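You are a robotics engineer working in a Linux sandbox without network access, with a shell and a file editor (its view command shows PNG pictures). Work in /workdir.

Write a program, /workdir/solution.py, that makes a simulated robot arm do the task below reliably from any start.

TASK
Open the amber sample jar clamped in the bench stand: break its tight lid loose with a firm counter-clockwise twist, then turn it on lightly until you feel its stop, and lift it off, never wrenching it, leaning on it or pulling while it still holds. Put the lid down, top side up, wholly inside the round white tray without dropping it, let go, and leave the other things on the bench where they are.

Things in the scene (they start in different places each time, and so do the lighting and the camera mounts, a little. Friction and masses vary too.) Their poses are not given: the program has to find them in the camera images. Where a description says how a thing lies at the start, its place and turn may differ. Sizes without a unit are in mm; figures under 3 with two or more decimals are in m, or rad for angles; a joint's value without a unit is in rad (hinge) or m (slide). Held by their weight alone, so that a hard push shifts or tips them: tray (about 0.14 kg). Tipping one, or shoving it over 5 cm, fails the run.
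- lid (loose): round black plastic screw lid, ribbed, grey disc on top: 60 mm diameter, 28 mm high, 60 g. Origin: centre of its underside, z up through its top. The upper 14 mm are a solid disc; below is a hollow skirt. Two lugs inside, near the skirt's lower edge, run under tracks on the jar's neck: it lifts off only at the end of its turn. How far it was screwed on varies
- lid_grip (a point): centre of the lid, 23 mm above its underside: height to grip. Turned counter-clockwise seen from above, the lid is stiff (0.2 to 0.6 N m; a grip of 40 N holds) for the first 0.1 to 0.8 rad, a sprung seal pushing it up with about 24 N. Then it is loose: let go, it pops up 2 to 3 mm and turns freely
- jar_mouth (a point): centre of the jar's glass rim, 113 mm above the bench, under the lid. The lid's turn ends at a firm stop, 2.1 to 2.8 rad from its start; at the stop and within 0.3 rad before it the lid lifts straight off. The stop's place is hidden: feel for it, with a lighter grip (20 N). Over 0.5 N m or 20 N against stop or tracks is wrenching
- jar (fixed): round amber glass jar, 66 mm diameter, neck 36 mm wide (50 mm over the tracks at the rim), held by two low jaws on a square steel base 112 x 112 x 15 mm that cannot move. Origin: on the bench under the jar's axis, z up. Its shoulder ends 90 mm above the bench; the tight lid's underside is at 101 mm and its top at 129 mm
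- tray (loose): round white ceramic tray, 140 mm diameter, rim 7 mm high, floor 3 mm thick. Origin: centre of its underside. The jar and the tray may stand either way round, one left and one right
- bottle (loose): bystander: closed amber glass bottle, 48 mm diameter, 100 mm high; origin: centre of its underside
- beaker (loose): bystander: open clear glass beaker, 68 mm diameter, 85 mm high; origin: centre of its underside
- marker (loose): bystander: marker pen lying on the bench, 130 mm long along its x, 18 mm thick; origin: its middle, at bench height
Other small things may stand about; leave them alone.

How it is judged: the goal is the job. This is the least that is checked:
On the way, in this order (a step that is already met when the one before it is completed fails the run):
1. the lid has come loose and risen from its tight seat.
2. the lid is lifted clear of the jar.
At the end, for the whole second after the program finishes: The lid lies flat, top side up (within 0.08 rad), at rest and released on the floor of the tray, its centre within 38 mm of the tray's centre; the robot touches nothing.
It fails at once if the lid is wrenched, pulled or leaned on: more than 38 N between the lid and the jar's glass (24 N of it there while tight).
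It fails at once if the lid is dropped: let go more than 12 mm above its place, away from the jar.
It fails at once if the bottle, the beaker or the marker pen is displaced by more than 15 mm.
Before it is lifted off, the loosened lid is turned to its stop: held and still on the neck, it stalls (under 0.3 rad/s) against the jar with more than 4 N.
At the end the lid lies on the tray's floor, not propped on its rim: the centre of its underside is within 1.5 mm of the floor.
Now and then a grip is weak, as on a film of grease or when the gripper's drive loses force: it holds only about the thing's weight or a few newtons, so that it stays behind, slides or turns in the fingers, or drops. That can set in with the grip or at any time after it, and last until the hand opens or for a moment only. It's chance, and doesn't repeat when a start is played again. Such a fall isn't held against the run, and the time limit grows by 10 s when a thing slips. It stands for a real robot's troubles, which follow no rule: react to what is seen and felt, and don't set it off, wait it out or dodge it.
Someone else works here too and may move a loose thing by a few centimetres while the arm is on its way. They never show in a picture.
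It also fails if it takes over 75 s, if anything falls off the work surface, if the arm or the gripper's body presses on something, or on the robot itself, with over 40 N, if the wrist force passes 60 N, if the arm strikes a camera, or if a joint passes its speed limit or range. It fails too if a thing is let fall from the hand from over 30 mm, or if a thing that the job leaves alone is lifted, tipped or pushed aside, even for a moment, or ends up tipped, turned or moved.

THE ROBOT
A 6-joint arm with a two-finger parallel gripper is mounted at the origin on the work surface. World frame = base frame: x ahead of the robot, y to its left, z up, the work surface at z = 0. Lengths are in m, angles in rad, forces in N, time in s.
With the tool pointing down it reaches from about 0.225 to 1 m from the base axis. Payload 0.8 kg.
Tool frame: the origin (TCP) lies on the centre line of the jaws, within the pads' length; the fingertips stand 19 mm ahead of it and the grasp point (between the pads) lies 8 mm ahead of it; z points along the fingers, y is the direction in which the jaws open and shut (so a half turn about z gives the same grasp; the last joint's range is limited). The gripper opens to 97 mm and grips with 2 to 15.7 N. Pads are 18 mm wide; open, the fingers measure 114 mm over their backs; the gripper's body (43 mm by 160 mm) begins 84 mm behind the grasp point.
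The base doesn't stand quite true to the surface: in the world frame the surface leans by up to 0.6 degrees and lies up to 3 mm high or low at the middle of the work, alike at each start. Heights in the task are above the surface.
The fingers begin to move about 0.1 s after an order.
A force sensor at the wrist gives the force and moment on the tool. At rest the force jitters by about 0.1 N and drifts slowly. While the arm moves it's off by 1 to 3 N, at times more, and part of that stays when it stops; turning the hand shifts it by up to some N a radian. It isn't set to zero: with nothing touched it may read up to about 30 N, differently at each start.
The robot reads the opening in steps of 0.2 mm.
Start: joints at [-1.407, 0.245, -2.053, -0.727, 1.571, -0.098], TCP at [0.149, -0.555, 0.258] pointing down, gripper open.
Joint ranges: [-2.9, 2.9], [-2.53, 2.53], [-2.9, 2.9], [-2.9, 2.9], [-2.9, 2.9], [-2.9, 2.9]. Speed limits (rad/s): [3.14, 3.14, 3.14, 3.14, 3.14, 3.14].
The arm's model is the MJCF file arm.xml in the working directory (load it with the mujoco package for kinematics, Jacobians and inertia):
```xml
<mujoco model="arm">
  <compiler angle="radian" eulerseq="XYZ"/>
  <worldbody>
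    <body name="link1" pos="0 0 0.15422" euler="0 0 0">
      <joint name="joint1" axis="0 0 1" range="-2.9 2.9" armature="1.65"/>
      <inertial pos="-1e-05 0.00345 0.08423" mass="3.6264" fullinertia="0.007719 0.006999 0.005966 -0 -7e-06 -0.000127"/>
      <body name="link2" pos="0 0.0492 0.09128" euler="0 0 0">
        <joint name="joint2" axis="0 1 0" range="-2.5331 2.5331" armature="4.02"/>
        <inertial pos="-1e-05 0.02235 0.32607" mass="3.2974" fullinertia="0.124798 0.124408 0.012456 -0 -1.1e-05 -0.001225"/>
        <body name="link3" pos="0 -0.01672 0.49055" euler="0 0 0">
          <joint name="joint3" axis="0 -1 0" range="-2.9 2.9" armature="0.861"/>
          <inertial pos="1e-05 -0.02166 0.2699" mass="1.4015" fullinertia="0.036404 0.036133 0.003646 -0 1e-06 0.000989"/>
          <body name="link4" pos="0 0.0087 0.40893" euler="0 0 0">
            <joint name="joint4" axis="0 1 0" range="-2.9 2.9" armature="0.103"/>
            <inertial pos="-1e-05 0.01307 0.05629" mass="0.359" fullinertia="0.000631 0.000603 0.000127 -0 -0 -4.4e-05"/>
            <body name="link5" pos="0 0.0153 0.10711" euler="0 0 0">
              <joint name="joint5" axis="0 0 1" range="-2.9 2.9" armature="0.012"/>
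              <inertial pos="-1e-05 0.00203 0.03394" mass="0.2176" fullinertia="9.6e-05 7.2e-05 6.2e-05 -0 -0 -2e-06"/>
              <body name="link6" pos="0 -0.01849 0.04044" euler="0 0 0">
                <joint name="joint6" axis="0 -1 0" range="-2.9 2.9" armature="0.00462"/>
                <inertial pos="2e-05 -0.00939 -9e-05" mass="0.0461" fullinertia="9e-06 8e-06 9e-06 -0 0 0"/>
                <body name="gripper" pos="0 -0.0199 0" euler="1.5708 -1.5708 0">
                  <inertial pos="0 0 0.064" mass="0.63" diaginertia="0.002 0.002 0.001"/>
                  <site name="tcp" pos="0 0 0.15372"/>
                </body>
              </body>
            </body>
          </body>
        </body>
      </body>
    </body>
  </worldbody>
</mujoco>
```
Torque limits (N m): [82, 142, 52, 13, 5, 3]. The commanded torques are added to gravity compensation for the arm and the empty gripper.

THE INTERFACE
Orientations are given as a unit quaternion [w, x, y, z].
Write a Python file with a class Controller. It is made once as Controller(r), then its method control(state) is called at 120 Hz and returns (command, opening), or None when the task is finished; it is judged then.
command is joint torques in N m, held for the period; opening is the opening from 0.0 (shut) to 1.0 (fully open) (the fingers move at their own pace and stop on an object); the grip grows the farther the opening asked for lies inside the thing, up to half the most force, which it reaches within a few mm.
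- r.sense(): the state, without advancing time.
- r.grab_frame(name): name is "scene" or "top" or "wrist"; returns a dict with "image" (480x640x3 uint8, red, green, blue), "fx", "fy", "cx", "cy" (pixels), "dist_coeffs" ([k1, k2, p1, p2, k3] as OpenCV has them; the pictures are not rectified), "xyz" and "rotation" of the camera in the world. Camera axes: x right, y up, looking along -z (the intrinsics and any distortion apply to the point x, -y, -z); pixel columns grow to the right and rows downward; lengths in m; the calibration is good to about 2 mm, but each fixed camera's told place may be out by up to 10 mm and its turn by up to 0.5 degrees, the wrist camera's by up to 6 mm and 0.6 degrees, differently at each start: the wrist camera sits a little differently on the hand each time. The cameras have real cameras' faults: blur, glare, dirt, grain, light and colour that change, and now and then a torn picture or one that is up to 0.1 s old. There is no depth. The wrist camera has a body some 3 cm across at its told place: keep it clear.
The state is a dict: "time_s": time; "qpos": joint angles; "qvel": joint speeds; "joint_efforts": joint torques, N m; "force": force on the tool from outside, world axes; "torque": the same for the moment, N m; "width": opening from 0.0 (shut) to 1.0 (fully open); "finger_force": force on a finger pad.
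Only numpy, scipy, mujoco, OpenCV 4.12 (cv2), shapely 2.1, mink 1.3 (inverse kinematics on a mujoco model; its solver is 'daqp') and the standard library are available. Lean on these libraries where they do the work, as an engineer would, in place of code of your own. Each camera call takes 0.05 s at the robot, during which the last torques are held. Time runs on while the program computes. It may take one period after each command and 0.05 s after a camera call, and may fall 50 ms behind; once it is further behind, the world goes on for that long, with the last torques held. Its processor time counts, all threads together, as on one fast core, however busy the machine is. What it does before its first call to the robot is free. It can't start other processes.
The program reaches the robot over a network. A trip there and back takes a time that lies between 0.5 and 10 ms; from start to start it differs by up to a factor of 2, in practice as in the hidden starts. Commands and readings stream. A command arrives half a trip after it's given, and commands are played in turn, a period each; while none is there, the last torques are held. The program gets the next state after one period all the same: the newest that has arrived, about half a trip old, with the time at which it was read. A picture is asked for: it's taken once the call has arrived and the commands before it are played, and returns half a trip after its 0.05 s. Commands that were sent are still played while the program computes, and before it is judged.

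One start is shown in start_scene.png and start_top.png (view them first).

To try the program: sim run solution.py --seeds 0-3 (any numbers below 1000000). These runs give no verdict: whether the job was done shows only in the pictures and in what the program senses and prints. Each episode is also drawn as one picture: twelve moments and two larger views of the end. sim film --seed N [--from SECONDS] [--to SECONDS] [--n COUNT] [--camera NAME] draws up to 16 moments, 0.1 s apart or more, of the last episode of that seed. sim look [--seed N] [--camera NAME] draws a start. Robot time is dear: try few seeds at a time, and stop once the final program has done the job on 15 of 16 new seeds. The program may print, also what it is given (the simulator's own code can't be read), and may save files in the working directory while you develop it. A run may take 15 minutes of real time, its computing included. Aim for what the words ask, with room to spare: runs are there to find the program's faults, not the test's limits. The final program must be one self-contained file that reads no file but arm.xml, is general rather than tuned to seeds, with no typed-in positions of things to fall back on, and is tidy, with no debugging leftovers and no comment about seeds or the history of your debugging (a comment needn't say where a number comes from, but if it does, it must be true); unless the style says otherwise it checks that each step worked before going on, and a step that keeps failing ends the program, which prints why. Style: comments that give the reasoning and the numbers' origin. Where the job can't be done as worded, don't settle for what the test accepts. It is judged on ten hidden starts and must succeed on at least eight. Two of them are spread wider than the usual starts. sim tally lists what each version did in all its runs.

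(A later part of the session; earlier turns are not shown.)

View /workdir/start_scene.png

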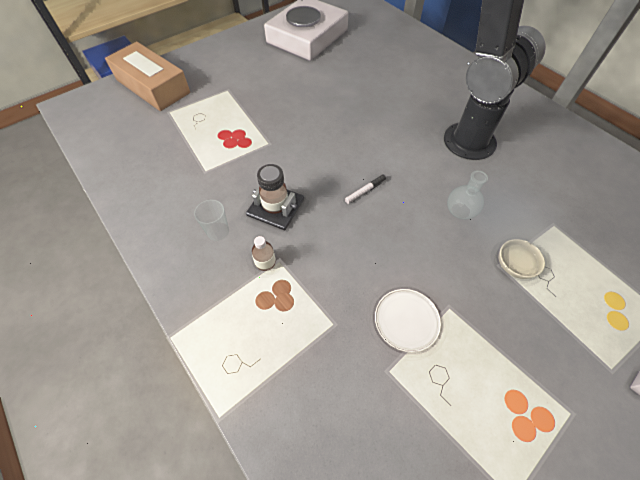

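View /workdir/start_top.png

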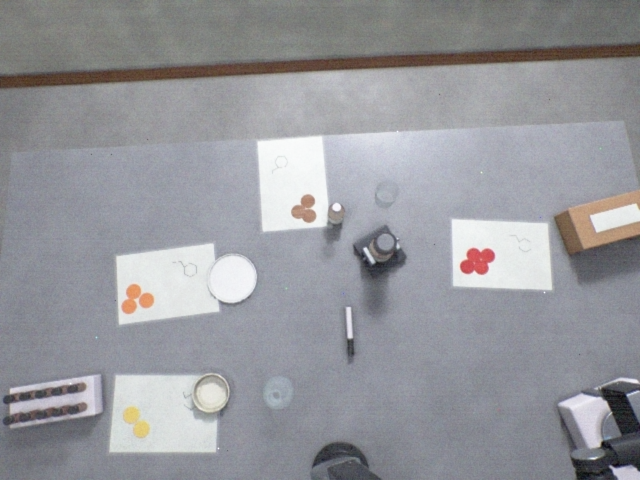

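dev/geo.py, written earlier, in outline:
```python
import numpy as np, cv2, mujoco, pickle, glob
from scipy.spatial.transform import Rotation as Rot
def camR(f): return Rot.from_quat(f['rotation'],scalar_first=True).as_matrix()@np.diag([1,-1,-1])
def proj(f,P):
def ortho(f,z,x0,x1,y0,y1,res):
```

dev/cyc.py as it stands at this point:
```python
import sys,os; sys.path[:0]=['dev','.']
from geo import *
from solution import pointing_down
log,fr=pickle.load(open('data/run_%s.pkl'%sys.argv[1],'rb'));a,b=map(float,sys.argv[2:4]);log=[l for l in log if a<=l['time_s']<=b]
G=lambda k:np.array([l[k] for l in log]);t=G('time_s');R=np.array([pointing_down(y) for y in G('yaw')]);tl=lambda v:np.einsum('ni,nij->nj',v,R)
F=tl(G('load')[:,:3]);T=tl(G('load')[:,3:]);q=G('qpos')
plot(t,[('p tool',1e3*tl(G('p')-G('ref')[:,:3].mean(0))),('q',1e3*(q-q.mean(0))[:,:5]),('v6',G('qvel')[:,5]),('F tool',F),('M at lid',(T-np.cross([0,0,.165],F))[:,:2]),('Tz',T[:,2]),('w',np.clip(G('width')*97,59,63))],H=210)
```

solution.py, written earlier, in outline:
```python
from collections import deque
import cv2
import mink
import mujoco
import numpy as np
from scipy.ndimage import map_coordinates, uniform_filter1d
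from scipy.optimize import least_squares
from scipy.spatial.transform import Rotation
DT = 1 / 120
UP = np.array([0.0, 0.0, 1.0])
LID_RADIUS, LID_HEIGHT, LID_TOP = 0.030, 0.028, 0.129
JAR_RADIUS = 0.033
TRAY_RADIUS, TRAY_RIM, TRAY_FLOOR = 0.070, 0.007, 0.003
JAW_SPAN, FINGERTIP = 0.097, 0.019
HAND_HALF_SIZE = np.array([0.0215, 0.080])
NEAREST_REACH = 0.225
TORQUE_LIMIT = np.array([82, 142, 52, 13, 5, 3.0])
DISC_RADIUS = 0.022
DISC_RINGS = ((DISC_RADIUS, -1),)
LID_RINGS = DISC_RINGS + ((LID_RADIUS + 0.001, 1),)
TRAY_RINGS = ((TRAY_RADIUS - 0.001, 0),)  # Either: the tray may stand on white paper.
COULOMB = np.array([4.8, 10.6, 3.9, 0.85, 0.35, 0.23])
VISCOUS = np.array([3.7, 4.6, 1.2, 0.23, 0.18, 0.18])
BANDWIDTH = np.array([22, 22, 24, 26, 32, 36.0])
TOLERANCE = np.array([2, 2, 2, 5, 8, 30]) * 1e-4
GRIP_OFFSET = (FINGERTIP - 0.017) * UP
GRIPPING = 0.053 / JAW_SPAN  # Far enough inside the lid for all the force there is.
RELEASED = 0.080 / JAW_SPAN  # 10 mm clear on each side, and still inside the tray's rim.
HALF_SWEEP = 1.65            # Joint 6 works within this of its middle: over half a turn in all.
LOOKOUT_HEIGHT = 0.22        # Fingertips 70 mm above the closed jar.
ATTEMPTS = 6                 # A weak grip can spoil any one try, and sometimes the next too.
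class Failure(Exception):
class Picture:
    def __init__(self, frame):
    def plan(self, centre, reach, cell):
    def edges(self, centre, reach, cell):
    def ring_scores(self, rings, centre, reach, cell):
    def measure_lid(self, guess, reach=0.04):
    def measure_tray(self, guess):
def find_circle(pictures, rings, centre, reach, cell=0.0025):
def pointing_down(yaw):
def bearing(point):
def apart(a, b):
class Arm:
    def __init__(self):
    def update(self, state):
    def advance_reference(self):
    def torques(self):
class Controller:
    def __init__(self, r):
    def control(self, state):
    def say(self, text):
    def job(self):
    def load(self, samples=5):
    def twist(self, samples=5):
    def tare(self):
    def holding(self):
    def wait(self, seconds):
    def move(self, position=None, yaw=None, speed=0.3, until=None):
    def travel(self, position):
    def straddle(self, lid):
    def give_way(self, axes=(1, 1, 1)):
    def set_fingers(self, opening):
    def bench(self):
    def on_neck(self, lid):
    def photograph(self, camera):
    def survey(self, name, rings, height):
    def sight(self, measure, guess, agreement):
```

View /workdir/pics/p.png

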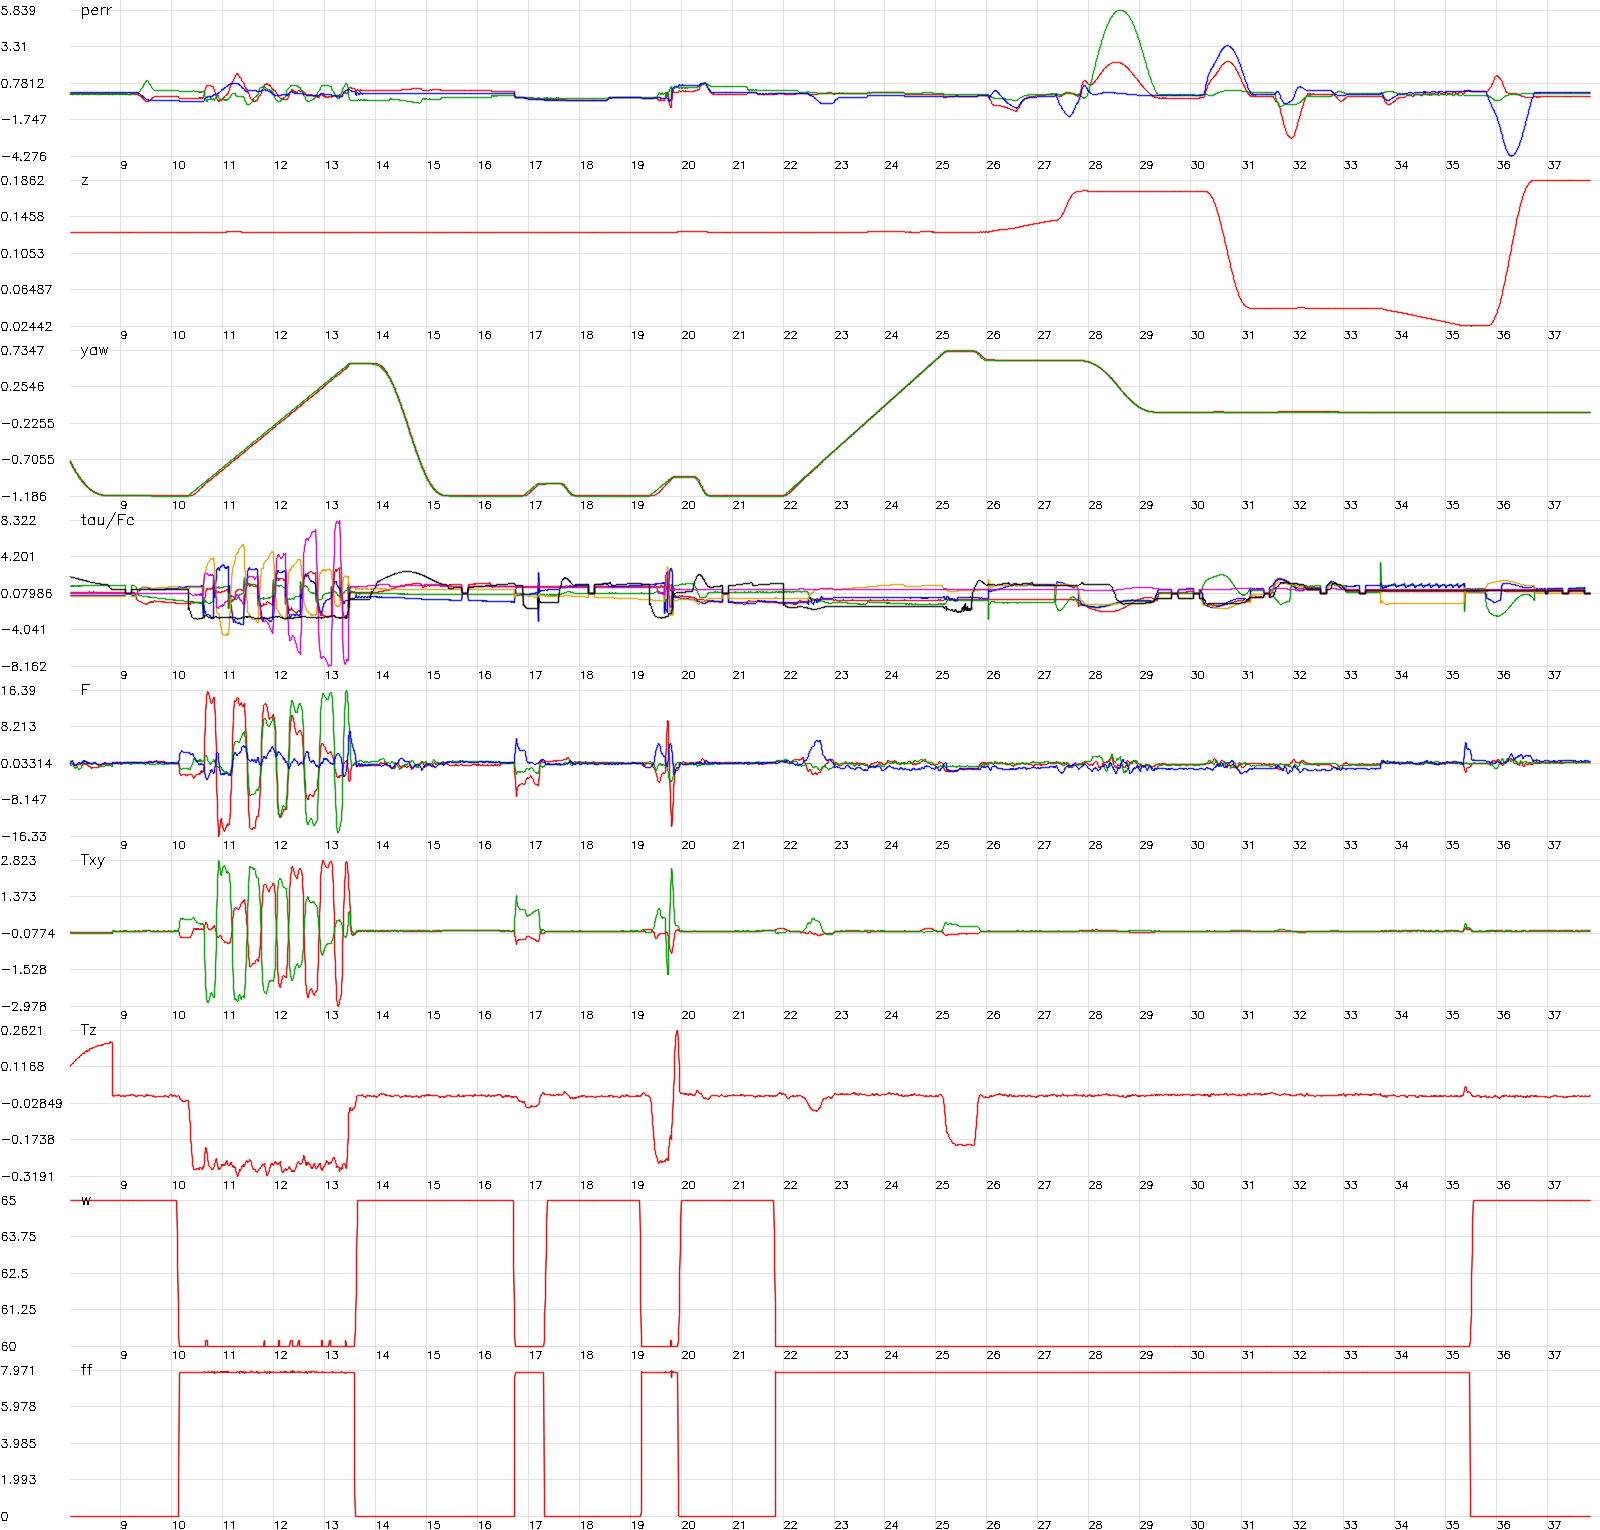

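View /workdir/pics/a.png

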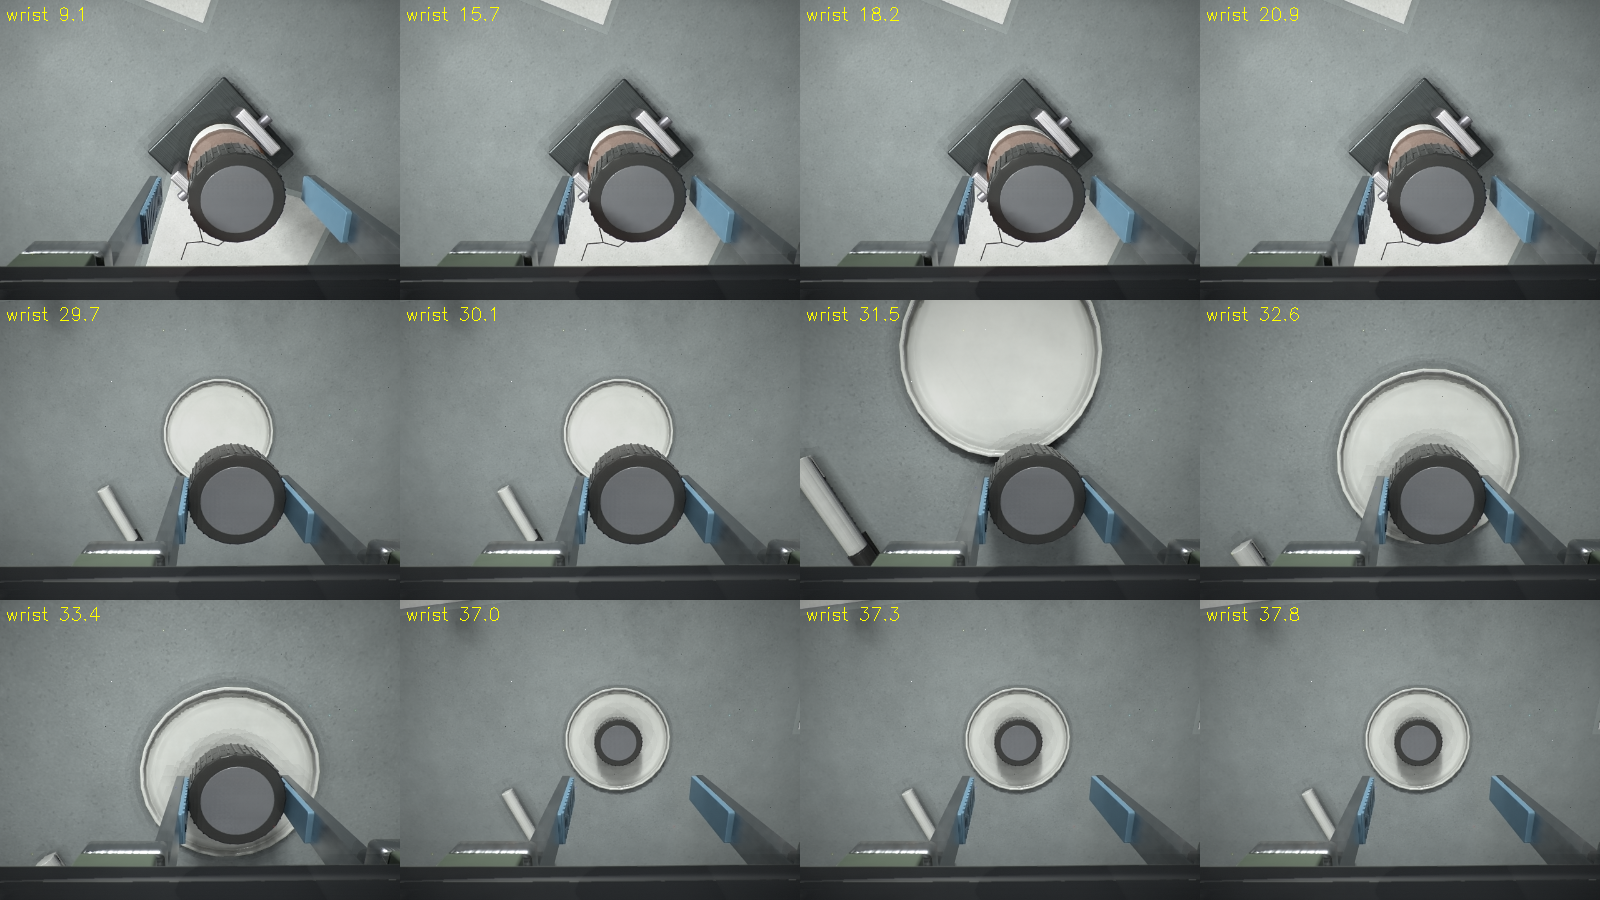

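```bash
cd /workdir; python - <<'E'
import sys; sys.path[:0]=['dev','.']
from geo import *
import solution as S
A=S.TRAY_RINGS;Bs=[((.069,0),(.071,-1)),((.069,0),(.070,-1)),((.0705,-1),)]
for k in('350535','360668','386076'):
    log,fr=pickle.load(open(f'data/run_{k}.pkl','rb'));c=np.r_[log[-1]['p'][:2],min(l['p'][2] for l in log)-.024]
    last=0
    for n,t,f in fr:
        if t>26.5 and t-last>.2:
            o=[S.find_circle([S.Picture(f)],R,c,.08,.002) for R in[A]+Bs];print(k,round(t,1),[(((p-c)*1e3)[:2].round().tolist(),round(float(s),2)) for p,s in o])
        if 8<t<22 and t-last>.2: print(k,t,S.Picture(f).measure_lid(np.r_[[l for l in log if l['time_s']>10][0]['p'][:2],.129])*1e3)
        last=t
for fn in sorted(glob.glob('data/cap*')):
    d=pickle.load(open(fn,'rb'));P=[S.Picture(d['frames'][i][1]) for i in(0,1)]
    print([(p[:2].round(3).tolist(),round(float(s),2)) for p,s in[S.find_circle(P,R,[.5,0,.007],.52) for R in[A]+Bs]])
E
python dev/cyc.py 360668 9.5 15
```

View /workdir/pics/p.png

```text
350535 9.125 [590.1933 294.1895 126.0351]
350535 15.7333 [590.7268 292.7283 126.4586]
350535 18.2167 [590.7037 292.7173 126.4871]
350535 20.85 [590.9644 293.7036 128.0936]
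350535 29.7 [([0.0, 0.0], 0.54), ([-2.0, 0.0], 0.5), ([0.0, 0.0], 0.57), ([0.0, 0.0], 0.51)]
350535 30.1 [([0.0, 0.0], 0.54), ([-2.0, 0.0], 0.49), ([0.0, 0.0], 0.57), ([0.0, 0.0], 0.51)]
350535 31.5 [([0.0, 0.0], 0.62), ([0.0, 0.0], 0.59), ([0.0, 0.0], 0.65), ([0.0, 0.0], 0.64)]
350535 32.6 [([0.0, 0.0], 0.66), ([0.0, 0.0], 0.53), ([0.0, 0.0], 0.6), ([0.0, 0.0], 0.51)]
350535 33.4 [([0.0, 0.0], 0.65), ([0.0, 0.0], 0.61), ([0.0, 0.0], 0.69), ([0.0, 0.0], 0.68)]
350535 37.0 [([0.0, 0.0], 0.88), ([0.0, 0.0], 0.77), ([0.0, 0.0], 0.87), ([0.0, 0.0], 0.79)]
350535 37.3 [([0.0, 0.0], 0.88), ([0.0, 0.0], 0.77), ([0.0, 0.0], 0.87), ([0.0, 0.0], 0.79)]
350535 37.8 [([0.0, 0.0], 0.87), ([0.0, 0.0], 0.77), ([0.0, 0.0], 0.87), ([0.0, 0.0], 0.79)]
360668 16.8417 [ 531.8712 -328.4701  123.3376]
360668 19.325 [ 530.2315 -327.3995  125.0847]
360668 28.2 [([-48.0, -54.0], 0.69), ([10.0, 2.0], 0.52), ([12.0, 4.0], 0.54), ([10.0, 2.0], 0.57)]
360668 28.7 [([-46.0, -48.0], 0.69), ([10.0, 2.0], 0.52), ([12.0, 2.0], 0.54), ([10.0, 2.0], 0.58)]
360668 30.1 [([12.0, 10.0], 0.56), ([14.0, 4.0], 0.48), ([12.0, 2.0], 0.55), ([14.0, 4.0], 0.53)]
360668 31.2 [([12.0, 4.0], 0.71), ([12.0, 2.0], 0.64), ([12.0, 4.0], 0.74), ([12.0, 2.0], 0.7)]
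360668 34.2 [([12.0, 2.0], 0.9), ([12.0, 2.0], 0.77), ([12.0, 2.0], 0.88), ([12.0, 2.0], 0.78)]
360668 34.5 [([12.0, 2.0], 0.89), ([12.0, 2.0], 0.77), ([12.0, 2.0], 0.88), ([12.0, 2.0], 0.77)]
360668 34.9 [([12.0, 2.0], 0.89), ([12.0, 2.0], 0.77), ([12.0, 2.0], 0.88), ([12.0, 2.0], 0.77)]
386076 8.5083 [477.866  150.6333 132.8902]
386076 11.0167 [477.8972 150.6291 132.8715]
386076 17.75 [478.605  149.521  133.6113]
386076 20.2417 [478.4468 149.8128 134.8414]
386076 28.9 [([-2.0, -2.0], 0.57), ([-4.0, -2.0], 0.58), ([-2.0, -2.0], 0.63), ([-4.0, -2.0], 0.68)]
386076 29.3 [([-2.0, -2.0], 0.55), ([-4.0, -2.0], 0.56), ([-2.0, -2.0], 0.61), ([-4.0, -2.0], 0.65)]
386076 30.6 [([-2.0, -2.0], 0.63), ([-2.0, -2.0], 0.66), ([-2.0, -2.0], 0.71), ([-2.0, -2.0], 0.76)]
386076 34.2 [([-10.0, -8.0], 0.87), ([-4.0, -2.0], 0.79), ([-2.0, -2.0], 0.86), ([-2.0, -2.0], 0.82)]
386076 34.5 [([-10.0, -8.0], 0.86), ([-4.0, -2.0], 0.79), ([-2.0, -2.0], 0.86), ([-4.0, -2.0], 0.81)]
386076 34.9 [([-10.0, -8.0], 0.87), ([-4.0, -2.0], 0.79), ([-2.0, -2.0], 0.86), ([-2.0, -2.0], 0.82)]
[([0.455, 0.283], 0.81), ([0.455, 0.283], 0.68), ([0.455, 0.283], 0.71), ([0.455, 0.283], 0.6)]
[([0.58, 0.285], 0.92), ([0.58, 0.285], 0.88), ([0.58, 0.285], 0.92), ([0.58, 0.283], 0.9)]
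[([0.465, -0.1], 0.88), ([0.465, -0.1], 0.89), ([0.465, -0.1], 0.91), ([0.465, -0.1], 0.92)]
[([0.53, 0.155], 0.92), ([0.53, 0.155], 0.93), ([0.53, 0.155], 0.94), ([0.528, 0.155], 0.96)]
[([0.62, -0.125], 0.94), ([0.622, -0.125], 0.91), ([0.62, -0.128], 0.95), ([0.622, -0.125], 0.92)]
[([0.558, -0.185], 0.9), ([0.555, -0.185], 0.9), ([0.555, -0.185], 0.92), ([0.555, -0.185], 0.94)]
[([0.59, 0.08], 0.81), ([0.592, 0.082], 0.71), ([0.59, 0.08], 0.77), ([0.59, 0.082], 0.68)]
[([0.545, -0.168], 0.94), ([0.545, -0.168], 0.93), ([0.545, -0.168], 0.95), ([0.545, -0.168], 0.95)]
```

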